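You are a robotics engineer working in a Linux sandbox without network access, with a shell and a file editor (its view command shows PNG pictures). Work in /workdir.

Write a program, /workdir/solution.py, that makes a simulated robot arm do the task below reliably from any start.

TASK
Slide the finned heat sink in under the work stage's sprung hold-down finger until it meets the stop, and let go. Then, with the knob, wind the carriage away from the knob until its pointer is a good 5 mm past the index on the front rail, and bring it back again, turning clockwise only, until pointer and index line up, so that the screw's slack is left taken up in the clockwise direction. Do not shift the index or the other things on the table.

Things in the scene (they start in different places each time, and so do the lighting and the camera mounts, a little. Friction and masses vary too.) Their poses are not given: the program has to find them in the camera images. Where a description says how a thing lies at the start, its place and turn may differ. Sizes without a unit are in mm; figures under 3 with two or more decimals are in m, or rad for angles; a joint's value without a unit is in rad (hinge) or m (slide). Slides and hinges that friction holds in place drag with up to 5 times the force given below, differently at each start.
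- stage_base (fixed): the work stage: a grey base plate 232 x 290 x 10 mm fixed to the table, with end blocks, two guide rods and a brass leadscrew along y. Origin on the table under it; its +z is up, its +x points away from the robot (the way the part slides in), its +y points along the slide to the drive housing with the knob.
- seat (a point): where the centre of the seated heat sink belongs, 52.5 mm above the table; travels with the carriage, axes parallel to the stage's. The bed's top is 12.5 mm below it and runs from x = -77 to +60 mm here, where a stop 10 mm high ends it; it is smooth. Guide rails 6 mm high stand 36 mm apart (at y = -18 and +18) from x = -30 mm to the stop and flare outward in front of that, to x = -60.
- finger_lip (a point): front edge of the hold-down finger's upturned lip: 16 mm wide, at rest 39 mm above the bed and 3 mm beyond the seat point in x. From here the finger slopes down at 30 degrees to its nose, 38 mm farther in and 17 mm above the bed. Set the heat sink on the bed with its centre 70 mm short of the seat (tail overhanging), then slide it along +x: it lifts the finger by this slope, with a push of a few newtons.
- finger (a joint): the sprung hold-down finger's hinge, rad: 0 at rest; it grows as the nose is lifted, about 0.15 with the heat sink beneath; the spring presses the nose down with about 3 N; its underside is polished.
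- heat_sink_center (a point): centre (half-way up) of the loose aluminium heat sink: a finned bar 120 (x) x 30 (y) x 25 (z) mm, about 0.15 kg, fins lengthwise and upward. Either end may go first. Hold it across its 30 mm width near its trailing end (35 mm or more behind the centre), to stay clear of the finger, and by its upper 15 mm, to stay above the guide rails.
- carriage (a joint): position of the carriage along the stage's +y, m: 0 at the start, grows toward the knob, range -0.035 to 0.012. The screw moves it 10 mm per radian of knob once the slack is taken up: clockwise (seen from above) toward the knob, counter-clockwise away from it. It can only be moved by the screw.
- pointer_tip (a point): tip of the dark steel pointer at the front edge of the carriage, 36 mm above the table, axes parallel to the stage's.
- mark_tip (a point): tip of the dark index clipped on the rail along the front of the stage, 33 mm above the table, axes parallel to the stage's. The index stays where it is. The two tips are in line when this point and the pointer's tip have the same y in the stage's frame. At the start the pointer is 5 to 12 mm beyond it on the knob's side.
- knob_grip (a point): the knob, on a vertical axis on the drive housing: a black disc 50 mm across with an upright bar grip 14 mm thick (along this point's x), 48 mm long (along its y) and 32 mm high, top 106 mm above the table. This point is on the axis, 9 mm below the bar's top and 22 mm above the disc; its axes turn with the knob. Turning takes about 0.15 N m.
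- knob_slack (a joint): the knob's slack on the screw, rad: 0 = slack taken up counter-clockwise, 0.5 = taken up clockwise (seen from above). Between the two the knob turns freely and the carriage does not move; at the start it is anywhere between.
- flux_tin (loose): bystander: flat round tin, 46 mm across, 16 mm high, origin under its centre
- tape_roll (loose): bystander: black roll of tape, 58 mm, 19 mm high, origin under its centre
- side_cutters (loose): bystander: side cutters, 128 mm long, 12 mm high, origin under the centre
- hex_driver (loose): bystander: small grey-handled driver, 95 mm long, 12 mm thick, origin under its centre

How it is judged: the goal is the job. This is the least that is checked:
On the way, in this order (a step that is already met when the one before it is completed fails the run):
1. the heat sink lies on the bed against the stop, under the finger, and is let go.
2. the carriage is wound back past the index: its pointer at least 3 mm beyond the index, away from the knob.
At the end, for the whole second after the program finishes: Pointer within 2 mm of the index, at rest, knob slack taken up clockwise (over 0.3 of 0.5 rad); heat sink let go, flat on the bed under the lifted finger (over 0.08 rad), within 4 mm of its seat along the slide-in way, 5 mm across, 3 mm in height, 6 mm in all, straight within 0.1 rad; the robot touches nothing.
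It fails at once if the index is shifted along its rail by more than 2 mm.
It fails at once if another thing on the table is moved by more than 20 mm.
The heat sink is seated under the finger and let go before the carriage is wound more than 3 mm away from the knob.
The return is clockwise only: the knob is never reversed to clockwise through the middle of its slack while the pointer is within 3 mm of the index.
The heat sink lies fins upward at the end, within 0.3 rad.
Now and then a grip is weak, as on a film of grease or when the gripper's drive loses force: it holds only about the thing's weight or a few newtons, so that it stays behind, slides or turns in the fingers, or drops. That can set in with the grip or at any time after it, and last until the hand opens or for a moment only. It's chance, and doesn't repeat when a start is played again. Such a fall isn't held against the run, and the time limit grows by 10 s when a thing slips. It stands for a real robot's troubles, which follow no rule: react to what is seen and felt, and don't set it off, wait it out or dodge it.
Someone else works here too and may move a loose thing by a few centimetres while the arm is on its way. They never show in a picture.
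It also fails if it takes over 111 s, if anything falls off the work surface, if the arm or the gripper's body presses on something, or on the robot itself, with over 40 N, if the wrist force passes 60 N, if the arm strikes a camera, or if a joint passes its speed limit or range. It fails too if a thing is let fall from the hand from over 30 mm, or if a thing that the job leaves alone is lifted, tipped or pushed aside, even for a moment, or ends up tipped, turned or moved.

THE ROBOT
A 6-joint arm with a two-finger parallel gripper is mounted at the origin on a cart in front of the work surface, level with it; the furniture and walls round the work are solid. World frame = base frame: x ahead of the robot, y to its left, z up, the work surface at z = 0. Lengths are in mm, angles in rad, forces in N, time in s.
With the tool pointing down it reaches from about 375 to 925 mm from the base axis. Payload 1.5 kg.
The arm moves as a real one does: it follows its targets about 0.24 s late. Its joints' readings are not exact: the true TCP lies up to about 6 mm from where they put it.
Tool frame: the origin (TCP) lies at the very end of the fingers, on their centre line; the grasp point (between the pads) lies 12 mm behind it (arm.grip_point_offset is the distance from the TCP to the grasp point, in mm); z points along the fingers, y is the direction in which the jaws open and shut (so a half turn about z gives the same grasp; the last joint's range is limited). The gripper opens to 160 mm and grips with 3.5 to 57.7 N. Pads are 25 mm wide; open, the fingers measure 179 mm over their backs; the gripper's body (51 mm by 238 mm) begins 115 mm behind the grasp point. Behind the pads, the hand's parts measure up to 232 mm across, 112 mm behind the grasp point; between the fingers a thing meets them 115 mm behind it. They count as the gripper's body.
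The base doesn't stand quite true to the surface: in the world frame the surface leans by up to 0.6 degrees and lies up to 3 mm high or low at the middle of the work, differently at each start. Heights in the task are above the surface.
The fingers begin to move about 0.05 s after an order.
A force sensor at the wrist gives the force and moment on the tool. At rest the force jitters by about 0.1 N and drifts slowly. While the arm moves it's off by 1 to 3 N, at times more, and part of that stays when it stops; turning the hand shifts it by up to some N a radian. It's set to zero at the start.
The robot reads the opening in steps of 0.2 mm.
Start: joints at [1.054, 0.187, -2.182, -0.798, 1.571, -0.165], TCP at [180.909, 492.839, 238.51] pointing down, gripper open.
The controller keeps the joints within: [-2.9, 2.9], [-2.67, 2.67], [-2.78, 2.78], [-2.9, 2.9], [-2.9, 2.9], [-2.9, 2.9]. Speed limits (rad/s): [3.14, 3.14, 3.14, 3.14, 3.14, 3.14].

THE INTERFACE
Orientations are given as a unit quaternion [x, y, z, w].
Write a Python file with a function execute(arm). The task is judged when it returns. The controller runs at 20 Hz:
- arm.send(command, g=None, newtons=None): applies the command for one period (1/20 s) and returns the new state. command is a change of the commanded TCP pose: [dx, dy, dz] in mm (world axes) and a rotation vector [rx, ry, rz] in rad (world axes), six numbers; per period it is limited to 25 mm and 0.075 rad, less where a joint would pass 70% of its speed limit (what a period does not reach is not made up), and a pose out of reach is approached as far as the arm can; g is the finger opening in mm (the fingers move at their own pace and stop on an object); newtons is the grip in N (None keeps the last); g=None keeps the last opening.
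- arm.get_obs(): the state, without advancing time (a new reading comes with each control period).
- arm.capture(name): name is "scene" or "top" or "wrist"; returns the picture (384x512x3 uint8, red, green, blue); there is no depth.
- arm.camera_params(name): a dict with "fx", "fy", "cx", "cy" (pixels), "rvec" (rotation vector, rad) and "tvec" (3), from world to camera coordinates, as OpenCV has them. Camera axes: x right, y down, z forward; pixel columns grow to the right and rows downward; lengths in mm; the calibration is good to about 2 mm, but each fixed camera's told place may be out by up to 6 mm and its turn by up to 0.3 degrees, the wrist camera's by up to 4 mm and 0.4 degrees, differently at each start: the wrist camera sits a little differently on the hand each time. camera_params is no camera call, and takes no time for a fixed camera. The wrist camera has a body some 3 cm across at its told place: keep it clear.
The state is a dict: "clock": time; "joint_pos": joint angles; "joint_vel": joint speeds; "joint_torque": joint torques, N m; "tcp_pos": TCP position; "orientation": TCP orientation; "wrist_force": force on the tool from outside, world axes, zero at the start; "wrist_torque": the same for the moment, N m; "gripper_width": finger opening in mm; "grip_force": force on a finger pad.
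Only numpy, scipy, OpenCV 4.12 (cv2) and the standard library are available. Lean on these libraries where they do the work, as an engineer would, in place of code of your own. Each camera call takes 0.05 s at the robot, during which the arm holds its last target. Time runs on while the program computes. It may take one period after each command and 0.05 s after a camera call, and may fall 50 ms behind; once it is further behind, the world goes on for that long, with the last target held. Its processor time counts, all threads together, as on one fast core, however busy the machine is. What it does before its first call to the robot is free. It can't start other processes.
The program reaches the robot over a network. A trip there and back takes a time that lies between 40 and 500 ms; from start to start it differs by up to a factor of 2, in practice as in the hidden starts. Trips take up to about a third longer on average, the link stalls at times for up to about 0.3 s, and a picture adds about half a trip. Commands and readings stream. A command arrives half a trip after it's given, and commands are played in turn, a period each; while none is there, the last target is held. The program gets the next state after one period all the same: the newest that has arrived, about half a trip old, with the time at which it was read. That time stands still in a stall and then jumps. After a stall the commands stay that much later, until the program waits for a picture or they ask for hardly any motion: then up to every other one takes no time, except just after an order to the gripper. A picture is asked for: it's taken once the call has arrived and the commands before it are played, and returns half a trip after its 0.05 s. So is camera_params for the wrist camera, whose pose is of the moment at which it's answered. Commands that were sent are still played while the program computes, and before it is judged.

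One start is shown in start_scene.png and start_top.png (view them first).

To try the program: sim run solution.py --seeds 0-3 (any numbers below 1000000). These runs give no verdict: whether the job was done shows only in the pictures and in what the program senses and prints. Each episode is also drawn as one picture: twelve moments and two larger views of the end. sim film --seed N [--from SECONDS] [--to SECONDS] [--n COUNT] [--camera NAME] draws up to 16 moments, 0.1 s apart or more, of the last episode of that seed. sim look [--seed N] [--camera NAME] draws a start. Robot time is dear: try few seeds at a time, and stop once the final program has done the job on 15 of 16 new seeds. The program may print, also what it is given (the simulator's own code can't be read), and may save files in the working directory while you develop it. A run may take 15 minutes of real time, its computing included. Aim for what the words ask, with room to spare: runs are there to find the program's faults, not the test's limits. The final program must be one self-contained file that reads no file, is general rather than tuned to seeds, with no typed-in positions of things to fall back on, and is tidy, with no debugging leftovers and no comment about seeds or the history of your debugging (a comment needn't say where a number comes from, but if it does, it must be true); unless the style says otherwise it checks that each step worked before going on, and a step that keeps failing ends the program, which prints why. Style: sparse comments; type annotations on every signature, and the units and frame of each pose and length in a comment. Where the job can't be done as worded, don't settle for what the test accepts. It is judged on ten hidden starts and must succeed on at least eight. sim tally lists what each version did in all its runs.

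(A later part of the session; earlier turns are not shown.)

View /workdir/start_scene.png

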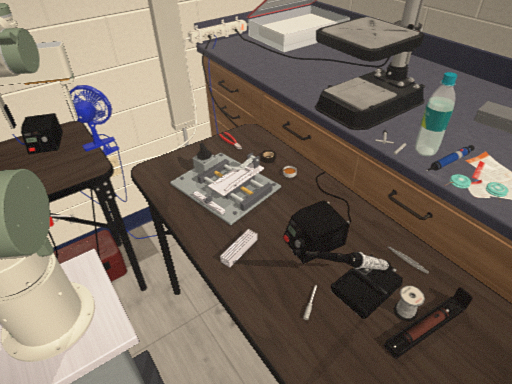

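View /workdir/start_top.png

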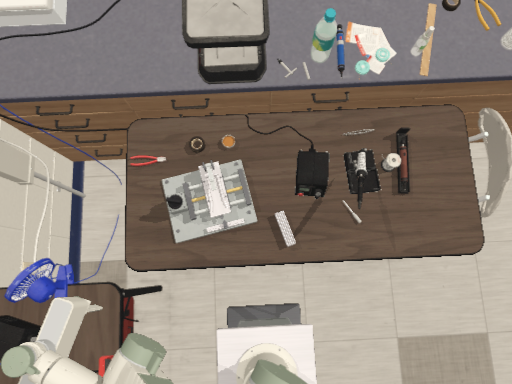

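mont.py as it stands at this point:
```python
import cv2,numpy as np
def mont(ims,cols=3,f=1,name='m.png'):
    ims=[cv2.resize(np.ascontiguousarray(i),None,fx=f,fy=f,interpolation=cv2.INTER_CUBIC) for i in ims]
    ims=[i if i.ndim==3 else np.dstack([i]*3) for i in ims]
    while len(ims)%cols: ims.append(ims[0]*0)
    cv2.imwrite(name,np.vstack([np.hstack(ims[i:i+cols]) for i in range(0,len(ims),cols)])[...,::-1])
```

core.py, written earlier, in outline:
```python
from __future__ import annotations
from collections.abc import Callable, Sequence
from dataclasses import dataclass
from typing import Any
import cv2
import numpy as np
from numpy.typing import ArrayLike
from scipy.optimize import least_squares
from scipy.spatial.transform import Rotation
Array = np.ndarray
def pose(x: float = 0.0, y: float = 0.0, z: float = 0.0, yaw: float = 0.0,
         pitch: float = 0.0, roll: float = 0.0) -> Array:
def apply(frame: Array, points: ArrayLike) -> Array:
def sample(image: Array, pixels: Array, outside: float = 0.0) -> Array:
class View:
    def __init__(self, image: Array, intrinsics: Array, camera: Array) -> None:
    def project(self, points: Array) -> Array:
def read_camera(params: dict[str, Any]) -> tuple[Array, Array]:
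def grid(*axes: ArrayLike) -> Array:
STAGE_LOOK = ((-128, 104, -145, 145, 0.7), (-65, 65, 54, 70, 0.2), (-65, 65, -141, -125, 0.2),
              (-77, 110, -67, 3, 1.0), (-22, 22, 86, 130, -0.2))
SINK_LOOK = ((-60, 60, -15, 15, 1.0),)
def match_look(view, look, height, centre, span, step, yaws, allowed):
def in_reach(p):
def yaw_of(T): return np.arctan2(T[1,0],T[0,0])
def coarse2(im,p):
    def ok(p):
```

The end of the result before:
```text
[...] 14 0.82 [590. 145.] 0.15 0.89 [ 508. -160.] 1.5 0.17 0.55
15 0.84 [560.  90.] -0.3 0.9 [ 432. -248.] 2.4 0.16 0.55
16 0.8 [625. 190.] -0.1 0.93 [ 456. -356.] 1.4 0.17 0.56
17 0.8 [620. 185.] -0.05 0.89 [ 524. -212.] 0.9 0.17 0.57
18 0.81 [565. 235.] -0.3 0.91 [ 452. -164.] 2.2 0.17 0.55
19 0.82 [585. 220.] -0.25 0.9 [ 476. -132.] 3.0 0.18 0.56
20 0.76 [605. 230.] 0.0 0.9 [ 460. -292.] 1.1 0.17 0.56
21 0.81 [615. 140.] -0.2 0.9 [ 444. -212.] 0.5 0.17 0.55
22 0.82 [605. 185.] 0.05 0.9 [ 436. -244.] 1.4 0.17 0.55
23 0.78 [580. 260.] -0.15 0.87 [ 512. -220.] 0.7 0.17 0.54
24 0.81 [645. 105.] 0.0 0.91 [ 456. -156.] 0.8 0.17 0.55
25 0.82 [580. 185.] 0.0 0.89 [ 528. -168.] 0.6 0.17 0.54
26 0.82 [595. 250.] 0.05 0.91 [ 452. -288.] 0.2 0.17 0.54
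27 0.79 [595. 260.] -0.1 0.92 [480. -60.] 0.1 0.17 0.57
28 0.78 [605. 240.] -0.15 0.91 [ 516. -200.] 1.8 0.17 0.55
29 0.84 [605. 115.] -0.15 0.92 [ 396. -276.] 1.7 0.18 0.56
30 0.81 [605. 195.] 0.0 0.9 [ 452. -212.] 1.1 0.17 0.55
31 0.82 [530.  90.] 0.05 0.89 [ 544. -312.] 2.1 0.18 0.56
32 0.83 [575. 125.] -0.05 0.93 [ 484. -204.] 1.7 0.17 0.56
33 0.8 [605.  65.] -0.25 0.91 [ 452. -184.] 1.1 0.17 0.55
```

```bash
cd /workdir; cat core.py base.py > e2.py; cat >> e2.py <<'E'
def execute(arm):
    r=Rob(arm); c=r.shot('top'); r.shot('scene'); st,hs=coarse2(*r.shots[0][1:3]); print(st,hs)
    S=lambda x,y,z: np.r_[st[0],st[1],0]+R.from_euler('z',st[2]).apply([x,y,z])
    for (x,y,z,a,g) in [(40,115,135,0,160),(-80,-10,130,0,160),(-10,0,130,1.3,160),(-10,0,130,-1.3,160),(-115,-20,75,0,100)]:
        r.move(S(x,y,z),down(st[2]+a),g=g); r.wait(.8); r.shot()
    r.move(S(-115,-20,220));r.move([hs[0]-10,hs[1]+60,220],down(0),g=160); r.wait(.5); r.shot()
    pickle.dump((r.shots,r.log,st,hs),open('d/e2_%d_%d.pk'%st[:2],'wb'))
E
sim run e2.py --seeds 20,25,31,26 | grep -v "^    [2-7] "; python3 -c "
import pickle,glob;from mont import *
S=[pickle.load(open(f,'rb'))[0] for f in sorted(glob.glob('d/e2_[0-9]*'))]
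mont([s[i][1] for s in S if len(s)>7 for i in (1,2,3,7)],4,0.95)"
```

View /workdir/m.png

```text
seed 20: ran (23.85 s, 0.78 s of it while the program computed)
  peaks (forces smoothed over 0.04 s; joint_speed as a share of its limit): {'wrist_N': 1.33, 'joint_speed': 0.39}; upsets: ['heat_sink was moved 26 mm at 21.1 s']
  printed:
    0.77 [590. 195.] 0.0 0.91 [ 436. -328.] 1.1 0.18 0.55
    (np.float64(590.0), np.float64(195.0), np.float64(5.551115123125783e-16)) (np.float64(436.0), np.float64(-328.0), np.float64(1.1))
seed 25: ran (22.56 s, 0.77 s of it while the program computed)
  peaks (forces smoothed over 0.04 s; joint_speed as a share of its limit): {'wrist_N': 1.26, 'joint_speed': 0.4}
  printed:
    0.79 [570. 165.] -0.05 0.89 [ 488. -188.] 0.5 0.18 0.54
    (np.float64(570.0), np.float64(165.0), np.float64(-0.04999999999999948)) (np.float64(488.0), np.float64(-188.0), np.float64(0.5))
seed 31: ran (23.94 s, 0.77 s of it while the program computed)
  peaks (forces smoothed over 0.04 s; joint_speed as a share of its limit): {'wrist_N': 1.25, 'joint_speed': 0.43}; upsets: ['heat_sink was moved 18 mm at 21.5 s']
  printed:
    0.82 [525.  80.] 0.0 0.91 [ 508. -328.] 2.1 0.18 0.54
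    (np.float64(525.0), np.float64(80.0), np.float64(5.551115123125783e-16)) (np.float64(508.0), np.float64(-328.0), np.float64(2.1))
seed 26: ran (24.46 s, 0.73 s of it while the program computed)
  peaks (forces smoothed over 0.04 s; joint_speed as a share of its limit): {'wrist_N': 1.29, 'joint_speed': 0.4}
  printed:
    0.8 [565. 235.] 0.1 0.89 [ 448. -316.] 0.3 0.17 0.54
    (np.float64(565.0), np.float64(235.0), np.float64(0.10000000000000063)) (np.float64(448.0), np.float64(-316.0), np.float64(0.30000000000000004))
seed 20 drawn, picture: /workdir/pics/film_12_20.png
seed 25 drawn, picture: /workdir/pics/film_12_25.png
seed 26 drawn, picture: /workdir/pics/film_12_26.png
seed 31 drawn, picture: /workdir/pics/film_12_31.png
4 run
```

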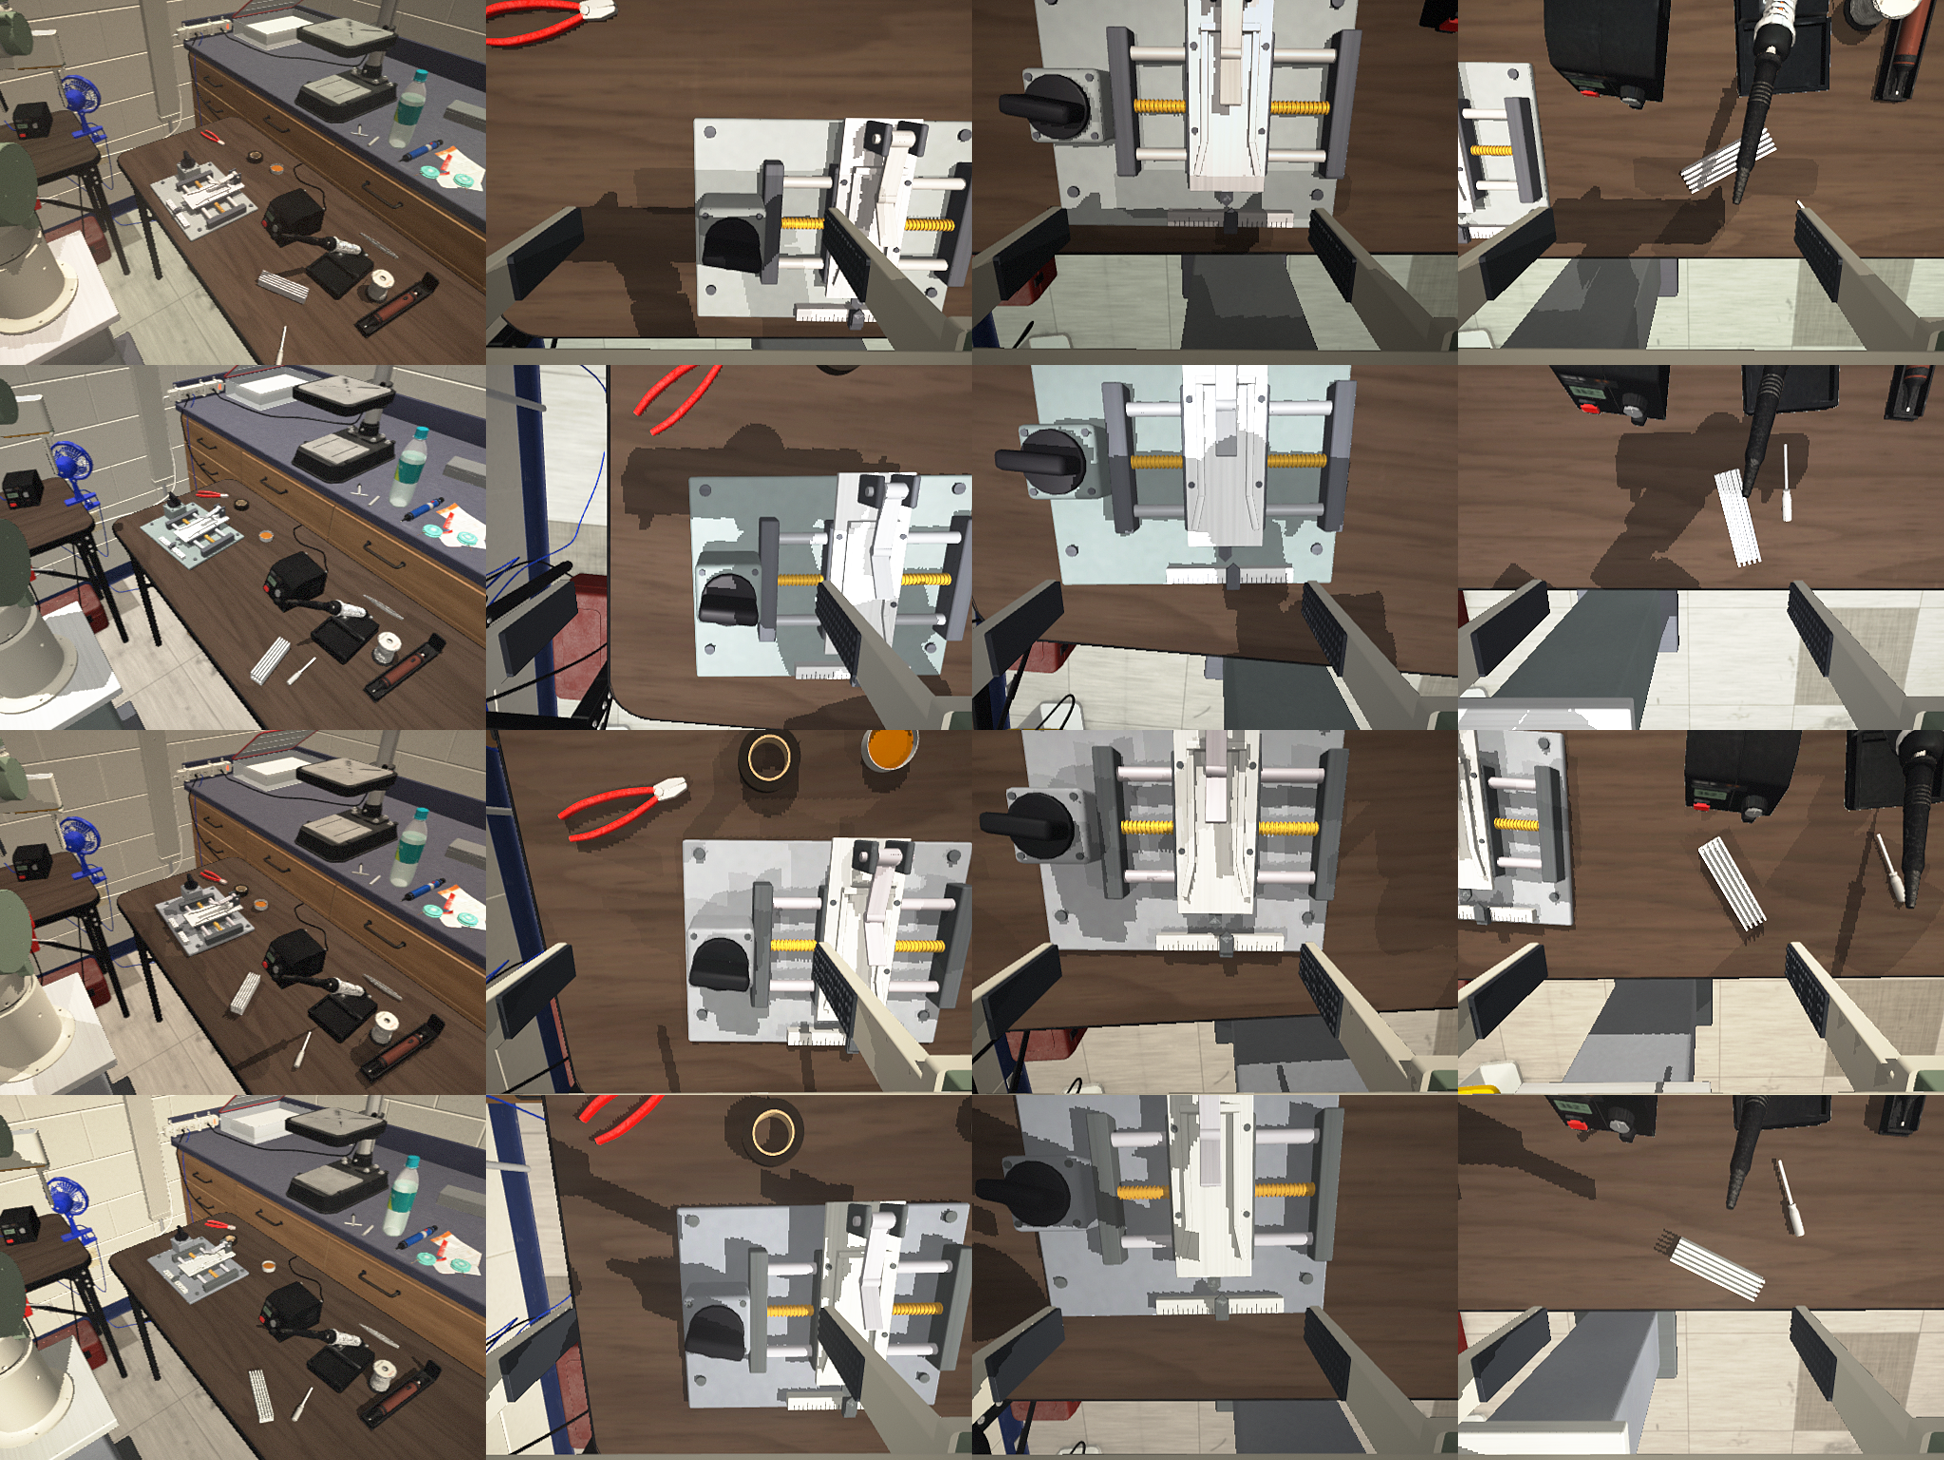

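```bash
cd /workdir; cat > fitm.py <<'E'
from core import *
from mont import *
import pickle,glob
from scipy.sparse import lil_matrix
def tw(v):
    T=np.eye(4);T[:3,:3]=Rotation.from_rotvec(v[3:6]).as_matrix();T[:3,3]=v[:3];return T
def chop(a,b,n): 
    t=np.linspace(0,1,n+1)[:,None]; P=np.array(a,float)*(1-t)+np.array(b,float)*t; return np.stack([P[:-1],P[1:]],1)
M0=dict(px0=-128,px1=104,py=145,bw=35,bx0=-77,bx1=110,by=-32,ex=65,ez=38,e1=71,e2=-140,rx0=-118,rx1=-103,rz=28,ry0=26,ry1=-102,iw=6.8,iz=33,pw=6.8,py0=0,pz=36,kx=0,ky=104,kz=74,kr=25,kz0=68,fx=12.5,fy=82,fz=-52,fy2=82)
def stage_edges(m,idx):
    g=lambda k:m[k]; by=g('by');E=[]
    E+=[chop((g('px0')+6,g('py'),10),(-50,g('py'),10),6)[:,::-1],chop((50,g('py'),10),(98,g('py'),10),4)[:,::-1]]
    E+=[chop((-122,-g('py'),10),(-85,-g('py'),10),3),chop((78,-g('py'),10),(98,-g('py'),10),2)]
    E+=[chop((g('px0'),139,10),(g('px0'),40,10),8),chop((g('px0'),-115,10),(g('px0'),-139,10),2)]
    E+=[chop((g('px1'),-139,10),(g('px1'),-90,10),4),chop((g('px1'),25,10),(g('px1'),139,10),9)]
    E+=[chop((-74,by-g('bw'),40),(100,by-g('bw'),40),14),chop((100,by+g('bw'),40),(-74,by+g('bw'),40),14),chop((g('bx0'),by+32,40),(g('bx0'),by-32,40),6)]
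    E+=[chop((-62,g('e1'),g('ez')),(-38,g('e1'),g('ez')),2),chop((38,g('e1'),g('ez')),(62,g('e1'),g('ez')),2)]
    E+=[chop((-105,g('ry0'),g('rz')),(-115,g('ry0'),g('rz')),1),chop((-115,g('ry1'),g('rz')),(-105,g('ry1'),g('rz')),1)]
    E+=[chop((-115,idx+g('iw'),g('iz')),(-105,idx+g('iw'),g('iz')),2),chop((-105,idx-g('iw'),g('iz')),(-115,idx-g('iw'),g('iz')),2)]
    p=by+g('py0')
    E+=[chop((-86,p+g('pw'),g('pz')),(-80,p+g('pw'),g('pz')),1),chop((-80,p-g('pw'),g('pz')),(-86,p-g('pw'),g('pz')),1)]
    return np.concatenate(E)
def disc(m,cam):
    a0=np.arctan2(cam[1]-104,cam[0]); a=a0+np.linspace(1.6,-1.6,11)
    P=np.c_[m['kx']+m['kr']*np.cos(a),m['ky']+m['kr']*np.sin(a),a*0+m['kz0']]; return np.stack([P[:-1],P[1:]],1)
def pad_edges(m,w):
    y=m['fy']+(w-160)/2;y2=m['fy2']+(w-160)/2;x=m['fx'];z=m['fz']
    A=np.concatenate([chop((x,y,-4),(x,y,-48),8),chop((10,y2,z),(-10,y2,z),5)])
    return np.concatenate([A,(A*[1,-1,1])[:,::-1]])
def find(v,px,rad):
    d=px[:,1]-px[:,0];d/=np.linalg.norm(d,axis=1,keepdims=True); n=np.c_[-d[:,1],d[:,0]]
    o=np.arange(-rad-1.5,rad+1.6,.25); al=px[:,:1]+(px[:,1:]-px[:,:1])*np.linspace(.1,.9,7)[None,:,None]
    pr=sample(v.grey,al[:,:,None]+n[:,None,None]*o[:,None],np.nan).mean(1)
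    g=(pr[:,:-8]-pr[:,8:]); rel=g/(pr[:,:-8]+pr[:,8:]+30); o=o[4:-4]
    ok=np.isfinite(g).all(1); g=np.nan_to_num(g); k=(g*(1-.4*(o/rad)**2)).argmax(1); i=np.arange(len(k))
    w=np.clip(g-.6*g[i,k][:,None],0,None)*(abs(o-o[k][:,None])<1.6)+1e-9
    off=(w*o).sum(1)/w.sum(1)
    return px.mean(1)+n*off[:,None],n*(ok&(rel[i,k]>.06))[:,None]
def tcp(st):
    T=np.eye(4);T[:3,:3]=Rotation.from_quat(st['orientation']).as_matrix();T[:3,3]=st['tcp_pos'];return T
def fit(v,f,x,rads,sig):
    x0=x.copy()
    for r in rads:
        q,n=find(v,f(x),r)
        x=least_squares(lambda x:np.r_[((f(x).mean(1)-q)*n).sum(1),(x-x0)/sig*.3],x,loss='cauchy',f_scale=r/5,x_scale=sig).x
    return x
if __name__=='__main__':
  V=[];HE=[];SP=[];IDX=[]
  for si,f in enumerate(sorted(glob.glob('d/e2_*'))+['d/e1.pk']):
    s,_,st,hs=pickle.load(open(f,'rb'))
    ids=[2,3,4,5,6] if 'e2' in f else [5,4,6,7,14,3,15]
    he=None
    for j,i in enumerate(ids):
        v=View(s[i][1],*read_camera(s[i][2])); v.tcp=tcp(s[i][3]); v.w=s[i][3]['gripper_width']; v.si=si
        if he is None:
            he=fit(v,lambda x:v.project(apply(v.tcp@tw(x),pad_edges(M0,v.w))),np.zeros(6),[14,6,3],np.r_[4,4,4,.002,.002,.002]); HE.append(he)
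        v.S0=pose(st[0],st[1],0,st[2])@(pose(12) if ('e1.' in f or 's11' in f) and 0 else np.eye(4))
        W=v.tcp@tw(he)@np.linalg.inv(v.tcp)
        x=fit(v,lambda x:v.project(apply(W@v.S0@tw(x),stage_edges(M0,-40)[:-6])),np.zeros(6),[18,10,5,3],np.r_[20,20,5,.01,.01,.1])
        if j!=3: SP.append(x)
        v.pi=len(SP)-1; v.cam=apply(np.linalg.inv(v.S0),v.camera[:3,3]); V.append(v)
    IDX.append(-40.)
  fixed={'bx0','ex','e2','rx0','rx1','kz','bx1','fy2'}
  keys=[k for k in M0 if k not in fixed]; nk=len(keys); ns=len(HE)
  X=np.r_[[M0[k] for k in keys],np.ravel(HE),IDX,np.ravel(SP)].astype(float); X0=X.copy()
  def un(X):
    m=dict(M0);m.update(zip(keys,X));m['fy2']=m['fy'];return m,X[nk:nk+6*ns].reshape(-1,6),X[nk+6*ns:nk+7*ns],X[nk+7*ns:].reshape(-1,6)
  def pix(X):
    m,he,ix,sp=un(X);o=[]; SE=[stage_edges(m,i) for i in ix]
    for v in V:
        T=v.tcp@tw(he[v.si]); o.append(np.concatenate([v.project(apply(T@np.linalg.inv(v.tcp)@v.S0@tw(sp[v.pi]),np.concatenate([SE[v.si],disc(m,v.cam)]))),v.project(apply(T,pad_edges(m,v.w)))]))
    return o
  for rad in (5,3,2):
    Q=[find(v,p,rad) for v,p in zip(V,pix(X))]
    def res(X):
        m,he,ix,sp=un(X); si=np.zeros(len(sp),int)
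        for v in V: si[v.pi]=v.si
        mean=np.array([sp[si==k].mean(0) for k in range(ns)])
        return np.concatenate([((p.mean(1)-q)*n).sum(1) for p,(q,n) in zip(pix(X),Q)]+[(X[:nk]-X0[:nk])*.03,(he/np.r_[4,4,4,.006,.006,.006]*.3).ravel(),((sp-mean[si])/np.r_[.7,.7,.7,.002,.002,.002]*.3).ravel()])
    r=least_squares(res,X,loss='soft_l1',f_scale=.3,x_scale='jac',max_nfev=12);X=r.x
    print(np.median(abs(r.fun[r.fun!=0])),{k:round(float(x),2) for k,x in un(X)[0].items()})
  np.set_printoptions(suppress=True,precision=4,linewidth=150)
  print(un(X)[1],un(X)[2]);print(un(X)[3])
  print([(apply(np.linalg.inv(tw(h)),[83.87,22.66,-197.67])-[83.87,22.66,-197.67]).round(2) for h in un(X)[1]])
  pickle.dump(un(X),open('d/model.pk','wb'))
  ims=[]
  for v,p in list(zip(V,pix(X)))[5:9]:
    im=cv2.resize(v.rgb.astype(np.uint8),None,fx=2,fy=2,interpolation=cv2.INTER_CUBIC)
    for a,b in ((p*2+.5)*16).round().astype(int): cv2.line(im,tuple(a),tuple(b),(255,0,0),1,cv2.LINE_AA,4)
    ims.append(im)
  mont(ims,2)
E
time python3 fitm.py
```

View /workdir/m.png

```text
0.26035405261161676 {'px0': -127.86, 'px1': 104.26, 'py': 144.9, 'bw': 34.96, 'bx0': -77.0, 'bx1': 110.0, 'by': -31.93, 'ex': 65.0, 'ez': 38.16, 'e1': 71.95, 'e2': -140.0, 'rx0': -118.0, 'rx1': -103.0, 'rz': 26.02, 'ry0': 27.4, 'ry1': -100.47, 'iw': 7.13, 'iz': 31.47, 'pw': 6.58, 'py0': 0.16, 'pz': 36.46, 'kx': 0.06, 'ky': 103.94, 'kz': 74.0, 'kr': 24.97, 'kz0': 68.64, 'fx': 12.49, 'fy': 82.04, 'fz': -52.12, 'fy2': 82.04}
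0.12095598481905842 {'px0': -126.28, 'px1': 104.88, 'py': 144.65, 'bw': 35.06, 'bx0': -77.0, 'bx1': 110.0, 'by': -30.23, 'ex': 65.0, 'ez': 33.68, 'e1': 74.97, 'e2': -140.0, 'rx0': -118.0, 'rx1': -103.0, 'rz': 22.49, 'ry0': 29.79, 'ry1': -100.18, 'iw': 7.58, 'iz': 27.34, 'pw': 6.52, 'py0': 0.09, 'pz': 36.4, 'kx': 0.19, 'ky': 105.14, 'kz': 74.0, 'kr': 25.15, 'kz0': 70.45, 'fx': 12.09, 'fy': 82.82, 'fz': -51.52, 'fy2': 82.82}
0.11765290546271422 {'px0': -126.17, 'px1': 104.58, 'py': 144.43, 'bw': 35.0, 'bx0': -77.0, 'bx1': 110.0, 'by': -30.07, 'ex': 65.0, 'ez': 33.57, 'e1': 74.97, 'e2': -140.0, 'rx0': -118.0, 'rx1': -103.0, 'rz': 22.6, 'ry0': 29.79, 'ry1': -99.91, 'iw': 7.56, 'iz': 27.07, 'pw': 6.5, 'py0': 0.1, 'pz': 36.53, 'kx': 0.04, 'ky': 105.04, 'kz': 74.0, 'kr': 25.13, 'kz0': 70.56, 'fx': 11.95, 'fy': 82.74, 'fz': -64.6, 'fy2': 82.74}
[[ 1.2826  2.3926 -1.5059 -0.0115 -0.0021 -0.0119]
 [-0.7893  1.7348  1.9181 -0.0007 -0.0076 -0.0206]
 [-2.4607 -2.5158 -3.0181  0.0042  0.0028 -0.0015]
 [-1.1104  0.2454 -4.2561  0.0024 -0.0035 -0.0014]
 [-4.1059  1.6599 -1.1389 -0.0058 -0.0009  0.002 ]
 [-3.2608  0.8996 12.6611  0.0047 -0.0002 -0.0043]] [-34.8693 -38.2933 -41.6098 -36.879  -35.4998 -38.296 ]
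[[ -6.1506  -9.069   -2.0429   0.0104  -0.0115  -0.0251]
 [ -6.3514  -9.612   -2.3795   0.0097  -0.012   -0.0236]
 [ -6.0137  -8.9771  -1.926    0.0057  -0.0102  -0.0229]
 [ -6.1006  -9.7612  -2.3414   0.0097  -0.0106  -0.0233]
 [  3.9732  -7.7013  -0.2365   0.0029  -0.0068  -0.0153]
 [  5.0881  -9.4853  -0.4596   0.0005  -0.0035  -0.0134]
 [  3.7595 -13.0964  -0.6531   0.0032   0.004   -0.0131]
 [  4.9992  -9.8318  -0.6644   0.0015  -0.0018  -0.0125]
 [  6.7423  -5.7896  -2.2519   0.0002   0.0039  -0.0101]
 [  4.4273  -4.5232  -3.5736  -0.0026   0.0064  -0.01  ]
 [  4.7957  -5.2764  -2.9979  -0.0033   0.0054  -0.0096]
 [  4.4828  -3.8508  -3.7548  -0.0021   0.0074  -0.0096]
 [  6.9589   0.1145  -3.1436  -0.0054  -0.0062   0.016 ]
 [  4.8797   1.4651  -3.9239  -0.0085  -0.0059   0.0167]
 [  5.0299   0.7216  -3.8818  -0.0078  -0.0049   0.0165]
 [  4.8368   2.1553  -4.3186  -0.007   -0.004    0.0163]
 [-15.9237  -1.5265  -6.5626  -0.0016  -0.0059   0.0047]
 [  1.0961  -0.038   -7.6925  -0.0013  -0.0045   0.0041]
 [ 13.0847  -0.7692  -7.0347  -0.0022  -0.0061   0.0051]
 [ -5.126    0.7151  -7.6317  -0.0008  -0.0074   0.006 ]
 [  2.2732  -4.7754  16.6151   0.0066   0.0024   0.0083]
 [  0.9291  -4.5857  15.9916   0.0062   0.003    0.0092]
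 [  1.0691  -5.1568  16.42     0.0062   0.0022   0.0088]
 [  1.0635  -4.6204  15.6486   0.0069   0.0029   0.0092]
 [  0.9402  -5.2791  16.1131   0.0055   0.0027   0.0089]
 [  0.9246  -4.0415  15.3683   0.0073   0.0072   0.0098]]
[array([-1.95,  0.83,  1.58]), array([-1.18,  0.14, -2.54]), array([2.98, 1.82, 3.16]), array([ 0.41, -0.6 ,  3.91]), array([ 3.98, -0.69,  1.19]), array([  3.13,  -1.52, -12.78])]

real	0m36.958s
user	0m54.788s
sys	0m0.162s
```

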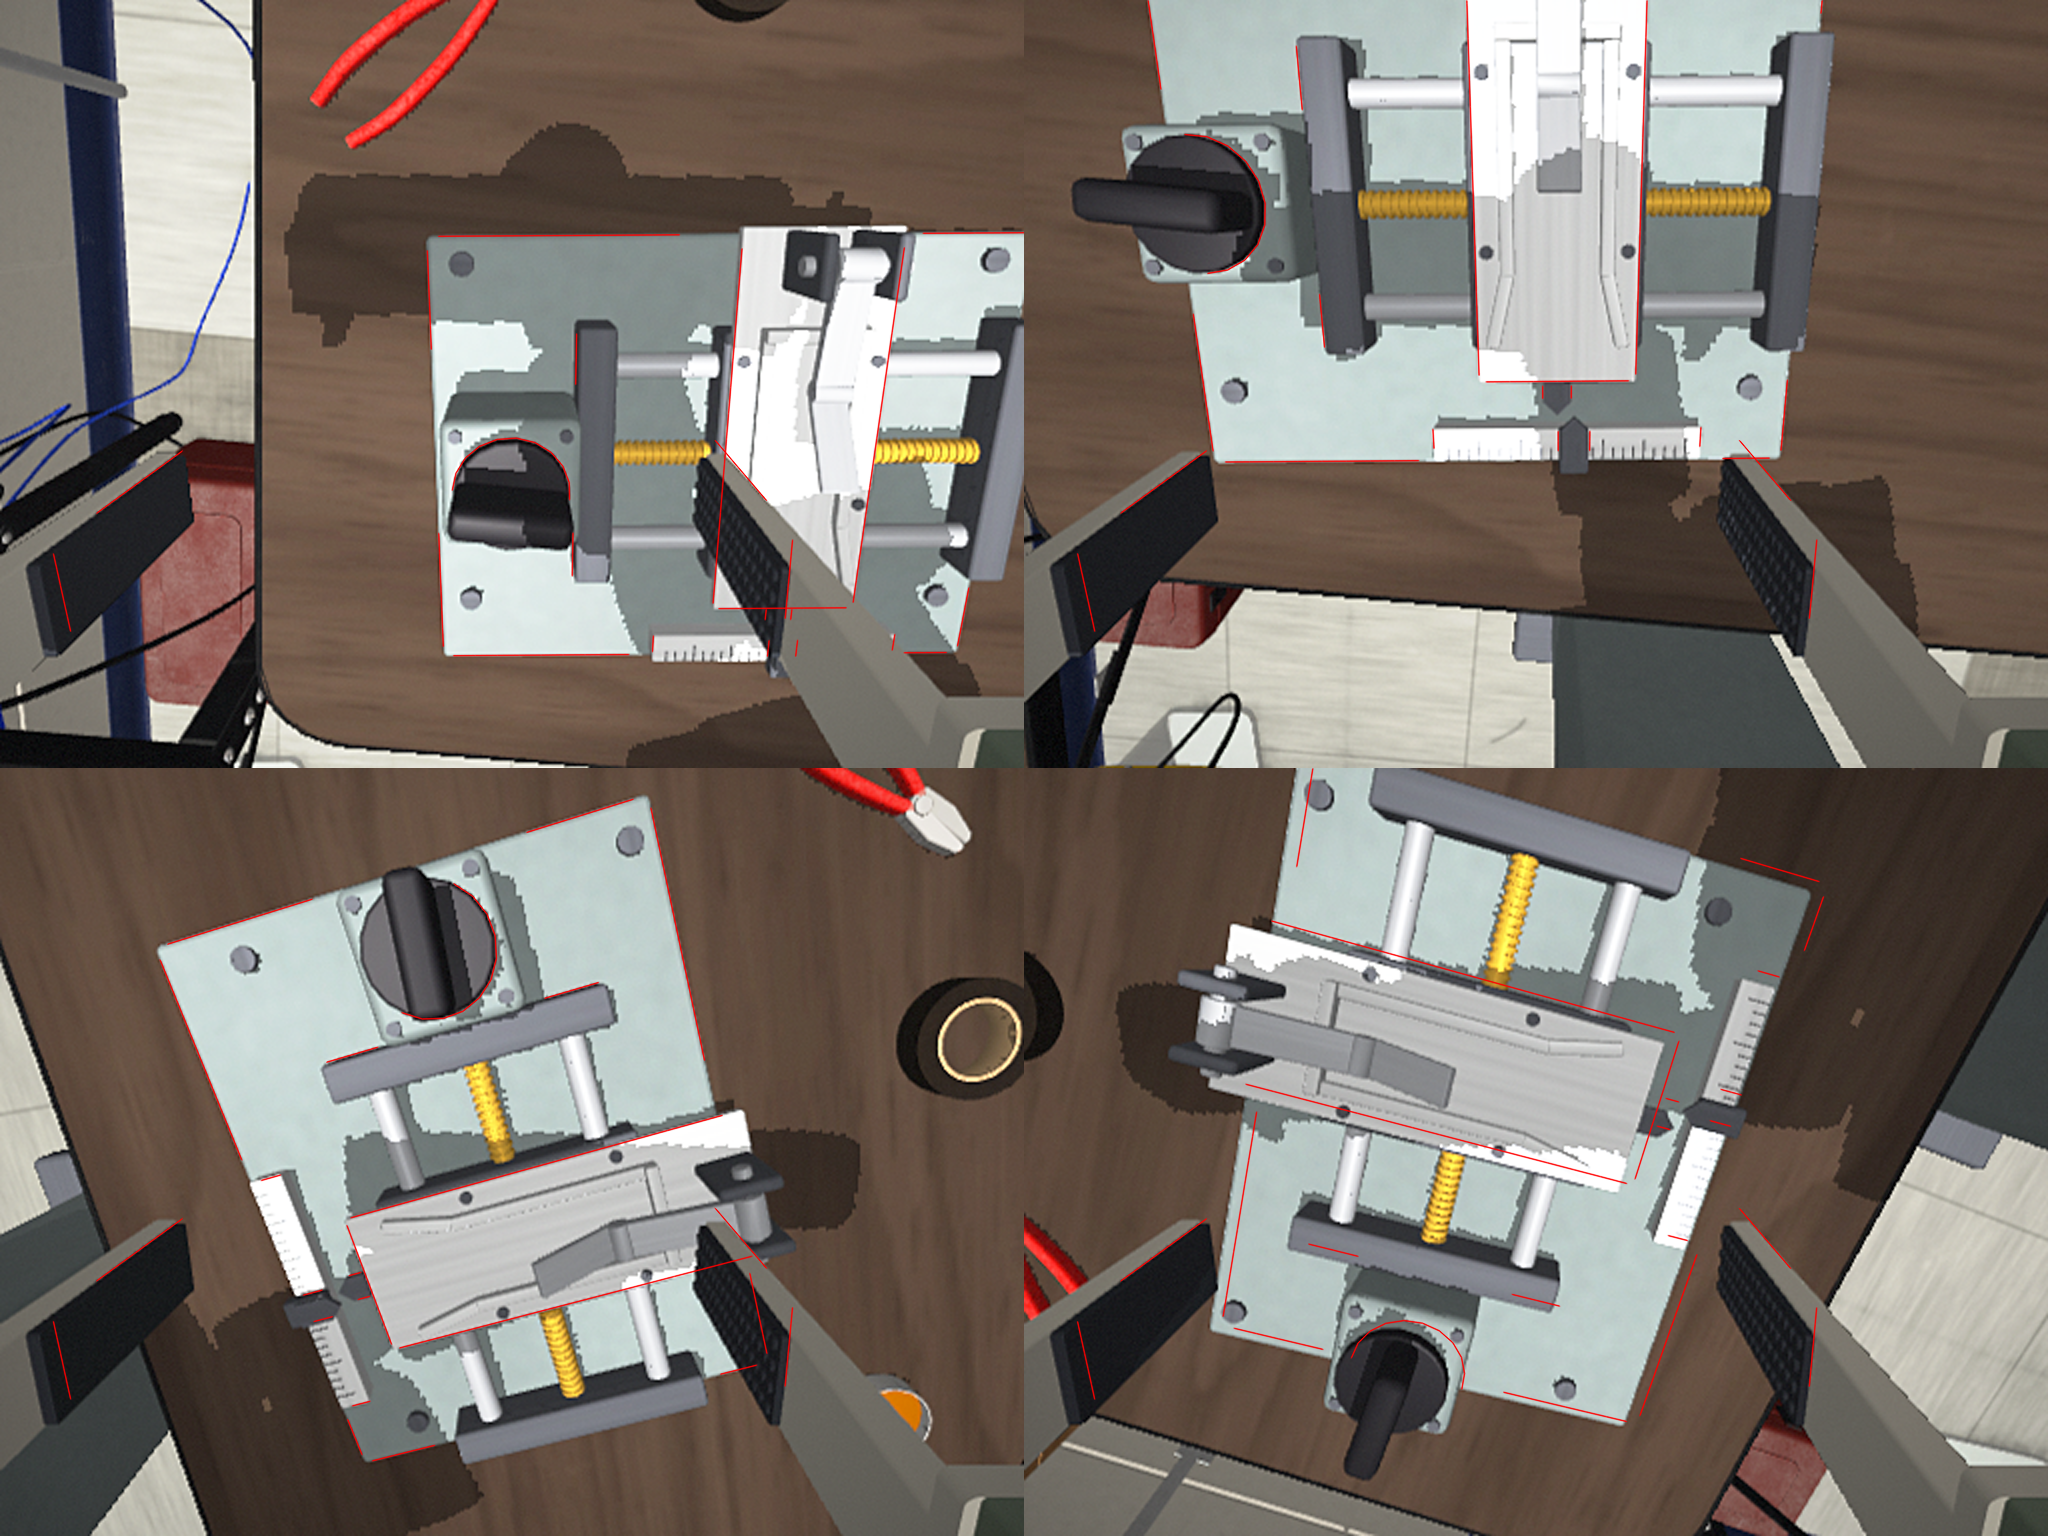

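```bash
cd /workdir; sed -i 's/^M0=.*/M0=dict(px0=-127,px1=105,py=145,bw=35,bx0=-77,bx1=110,by=-30,ex=65,ez=34,e1=75,e2=-140,rx0=-118,rx1=-103,rz=23,ry0=30,ry1=-100,iw=7.5,iz=29,pw=6.5,py0=0,pz=36,kx=0,ky=105,kz=74,kr=25,kz0=70,fx=12.5,fy=83,fz=-67,fy2=83)/; s/chop((x,y,-4),(x,y,-48),8)/chop((x,y,-4),(x,y,-62),8)/; s/for rad in (5,3,2)/for rad in (6,4,3,2)/; s/max_nfev=12/max_nfev=25/' fitm.py; time python3 fitm.py
```

View /workdir/m.png

```text
0.11546889097643517 {'px0': -125.98, 'px1': 103.82, 'py': 143.85, 'bw': 34.85, 'bx0': -77.0, 'bx1': 110.0, 'by': -29.91, 'ex': 65.0, 'ez': 33.62, 'e1': 74.66, 'e2': -140.0, 'rx0': -118.0, 'rx1': -103.0, 'rz': 22.71, 'ry0': 29.71, 'ry1': -99.44, 'iw': 7.56, 'iz': 27.05, 'pw': 6.76, 'py0': 0.4, 'pz': 37.39, 'kx': -0.32, 'ky': 104.57, 'kz': 74.0, 'kr': 25.0, 'kz0': 70.39, 'fx': 11.57, 'fy': 82.79, 'fz': -68.03, 'fy2': 82.79}
0.10463726122660308 {'px0': -125.95, 'px1': 103.68, 'py': 143.75, 'bw': 34.82, 'bx0': -77.0, 'bx1': 110.0, 'by': -29.86, 'ex': 65.0, 'ez': 33.59, 'e1': 74.63, 'e2': -140.0, 'rx0': -118.0, 'rx1': -103.0, 'rz': 22.75, 'ry0': 29.69, 'ry1': -99.34, 'iw': 7.48, 'iz': 27.2, 'pw': 6.65, 'py0': 0.19, 'pz': 36.91, 'kx': -0.38, 'ky': 104.52, 'kz': 74.0, 'kr': 25.0, 'kz0': 70.36, 'fx': 11.39, 'fy': 82.81, 'fz': -68.84, 'fy2': 82.81}
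0.09982436458810465 {'px0': -125.97, 'px1': 103.76, 'py': 143.81, 'bw': 34.84, 'bx0': -77.0, 'bx1': 110.0, 'by': -29.88, 'ex': 65.0, 'ez': 33.57, 'e1': 74.66, 'e2': -140.0, 'rx0': -118.0, 'rx1': -103.0, 'rz': 22.76, 'ry0': 29.69, 'ry1': -99.39, 'iw': 7.47, 'iz': 27.14, 'pw': 6.59, 'py0': 0.13, 'pz': 36.74, 'kx': -0.35, 'ky': 104.56, 'kz': 74.0, 'kr': 25.01, 'kz0': 70.38, 'fx': 11.32, 'fy': 82.85, 'fz': -67.47, 'fy2': 82.85}
0.0983579264923187 {'px0': -125.97, 'px1': 103.75, 'py': 143.8, 'bw': 34.83, 'bx0': -77.0, 'bx1': 110.0, 'by': -29.88, 'ex': 65.0, 'ez': 33.57, 'e1': 74.65, 'e2': -140.0, 'rx0': -118.0, 'rx1': -103.0, 'rz': 22.76, 'ry0': 29.68, 'ry1': -99.38, 'iw': 7.47, 'iz': 27.13, 'pw': 6.52, 'py0': 0.07, 'pz': 36.39, 'kx': -0.36, 'ky': 104.55, 'kz': 74.0, 'kr': 25.0, 'kz0': 70.37, 'fx': 11.32, 'fy': 82.85, 'fz': -67.6, 'fy2': 82.85}
[[ 1.5852  3.3763  0.2934 -0.0058 -0.0012  0.0034]
 [-3.6595 -0.8473 -0.5877  0.0024 -0.002   0.0045]
 [-1.9556 -2.5365  0.1321  0.0034  0.0022 -0.0015]
 [-0.6331  0.2293 -1.0949  0.0017 -0.0042 -0.0015]
 [-3.6123  1.669   2.0255 -0.0066 -0.0014  0.0022]
 [-2.7882  1.1334 -0.7439  0.0052 -0.0006 -0.0017]] [-34.7098 -38.0777 -41.4108 -36.6816 -35.4881 -38.0607]
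[[ -3.7444  -9.0826   1.9028   0.005   -0.0105  -0.0098]
 [ -6.3556  -8.4006   0.7947   0.0047  -0.0113  -0.0084]
 [ -5.5719  -8.888    1.2956   0.0039  -0.0107  -0.008 ]
 [ -6.3445  -7.7654   0.5377   0.0046  -0.0104  -0.0081]
 [ 10.0847 -11.1196  -0.6668  -0.0006  -0.0013   0.0094]
 [  7.648  -10.5286  -1.7953  -0.0034   0.0009   0.0115]
 [  8.0416 -11.0938  -1.716   -0.003    0.0027   0.0119]
 [  8.0388   2.235    1.178   -0.1206  -0.0014   0.0507]
 [  7.2258  -5.269    2.1904   0.001    0.0037  -0.0102]
 [  4.3633  -4.615    1.0753  -0.0018   0.0061  -0.0104]
 [  5.0987  -5.2868   1.5705  -0.0029   0.0054  -0.0096]
 [  4.254   -4.0344   0.65    -0.0009   0.0068  -0.0097]
 [  7.4567   0.6272   1.3143  -0.0047  -0.0068   0.0159]
 [  4.8228   1.3461   0.7674  -0.0079  -0.0063   0.0162]
 [  5.3341   0.7013   0.6916  -0.0073  -0.0049   0.0166]
 [  4.6184   1.945    0.1178  -0.0059  -0.0048   0.0161]
 [ 15.5991  -0.9042  -1.5802   0.0004  -0.0079   0.0048]
 [ 12.7614  -0.0828  -2.7093  -0.0007  -0.0077   0.0045]
 [ 13.3574  -0.7825  -2.4292  -0.0019  -0.0062   0.0053]
 [ 12.4216   0.576   -3.3099  -0.0001  -0.0056   0.005 ]
 [  2.777   -4.1646   4.7014   0.0062   0.0023   0.0108]
 [  0.886   -4.3493   4.0837   0.006    0.0027   0.0117]
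 [  1.306   -5.0747   4.454    0.0064   0.0022   0.0114]
 [  0.9694  -4.407    3.4207   0.0067   0.0025   0.0116]
 [  1.1745  -5.1888   4.1603   0.0053   0.0026   0.0115]
 [  0.5975  -3.6982   3.1674   0.0072   0.0065   0.0123]]
[array([-1.76, -2.5 , -0.28]), array([ 3.36, -0.03,  0.35]), array([ 2.36,  1.99, -0.02]), array([-0.22, -0.44,  0.71]), array([ 3.37, -0.55, -2.01]), array([ 2.63, -2.01,  0.58])]

real	1m32.607s
user	2m8.895s
sys	0m0.694s
```

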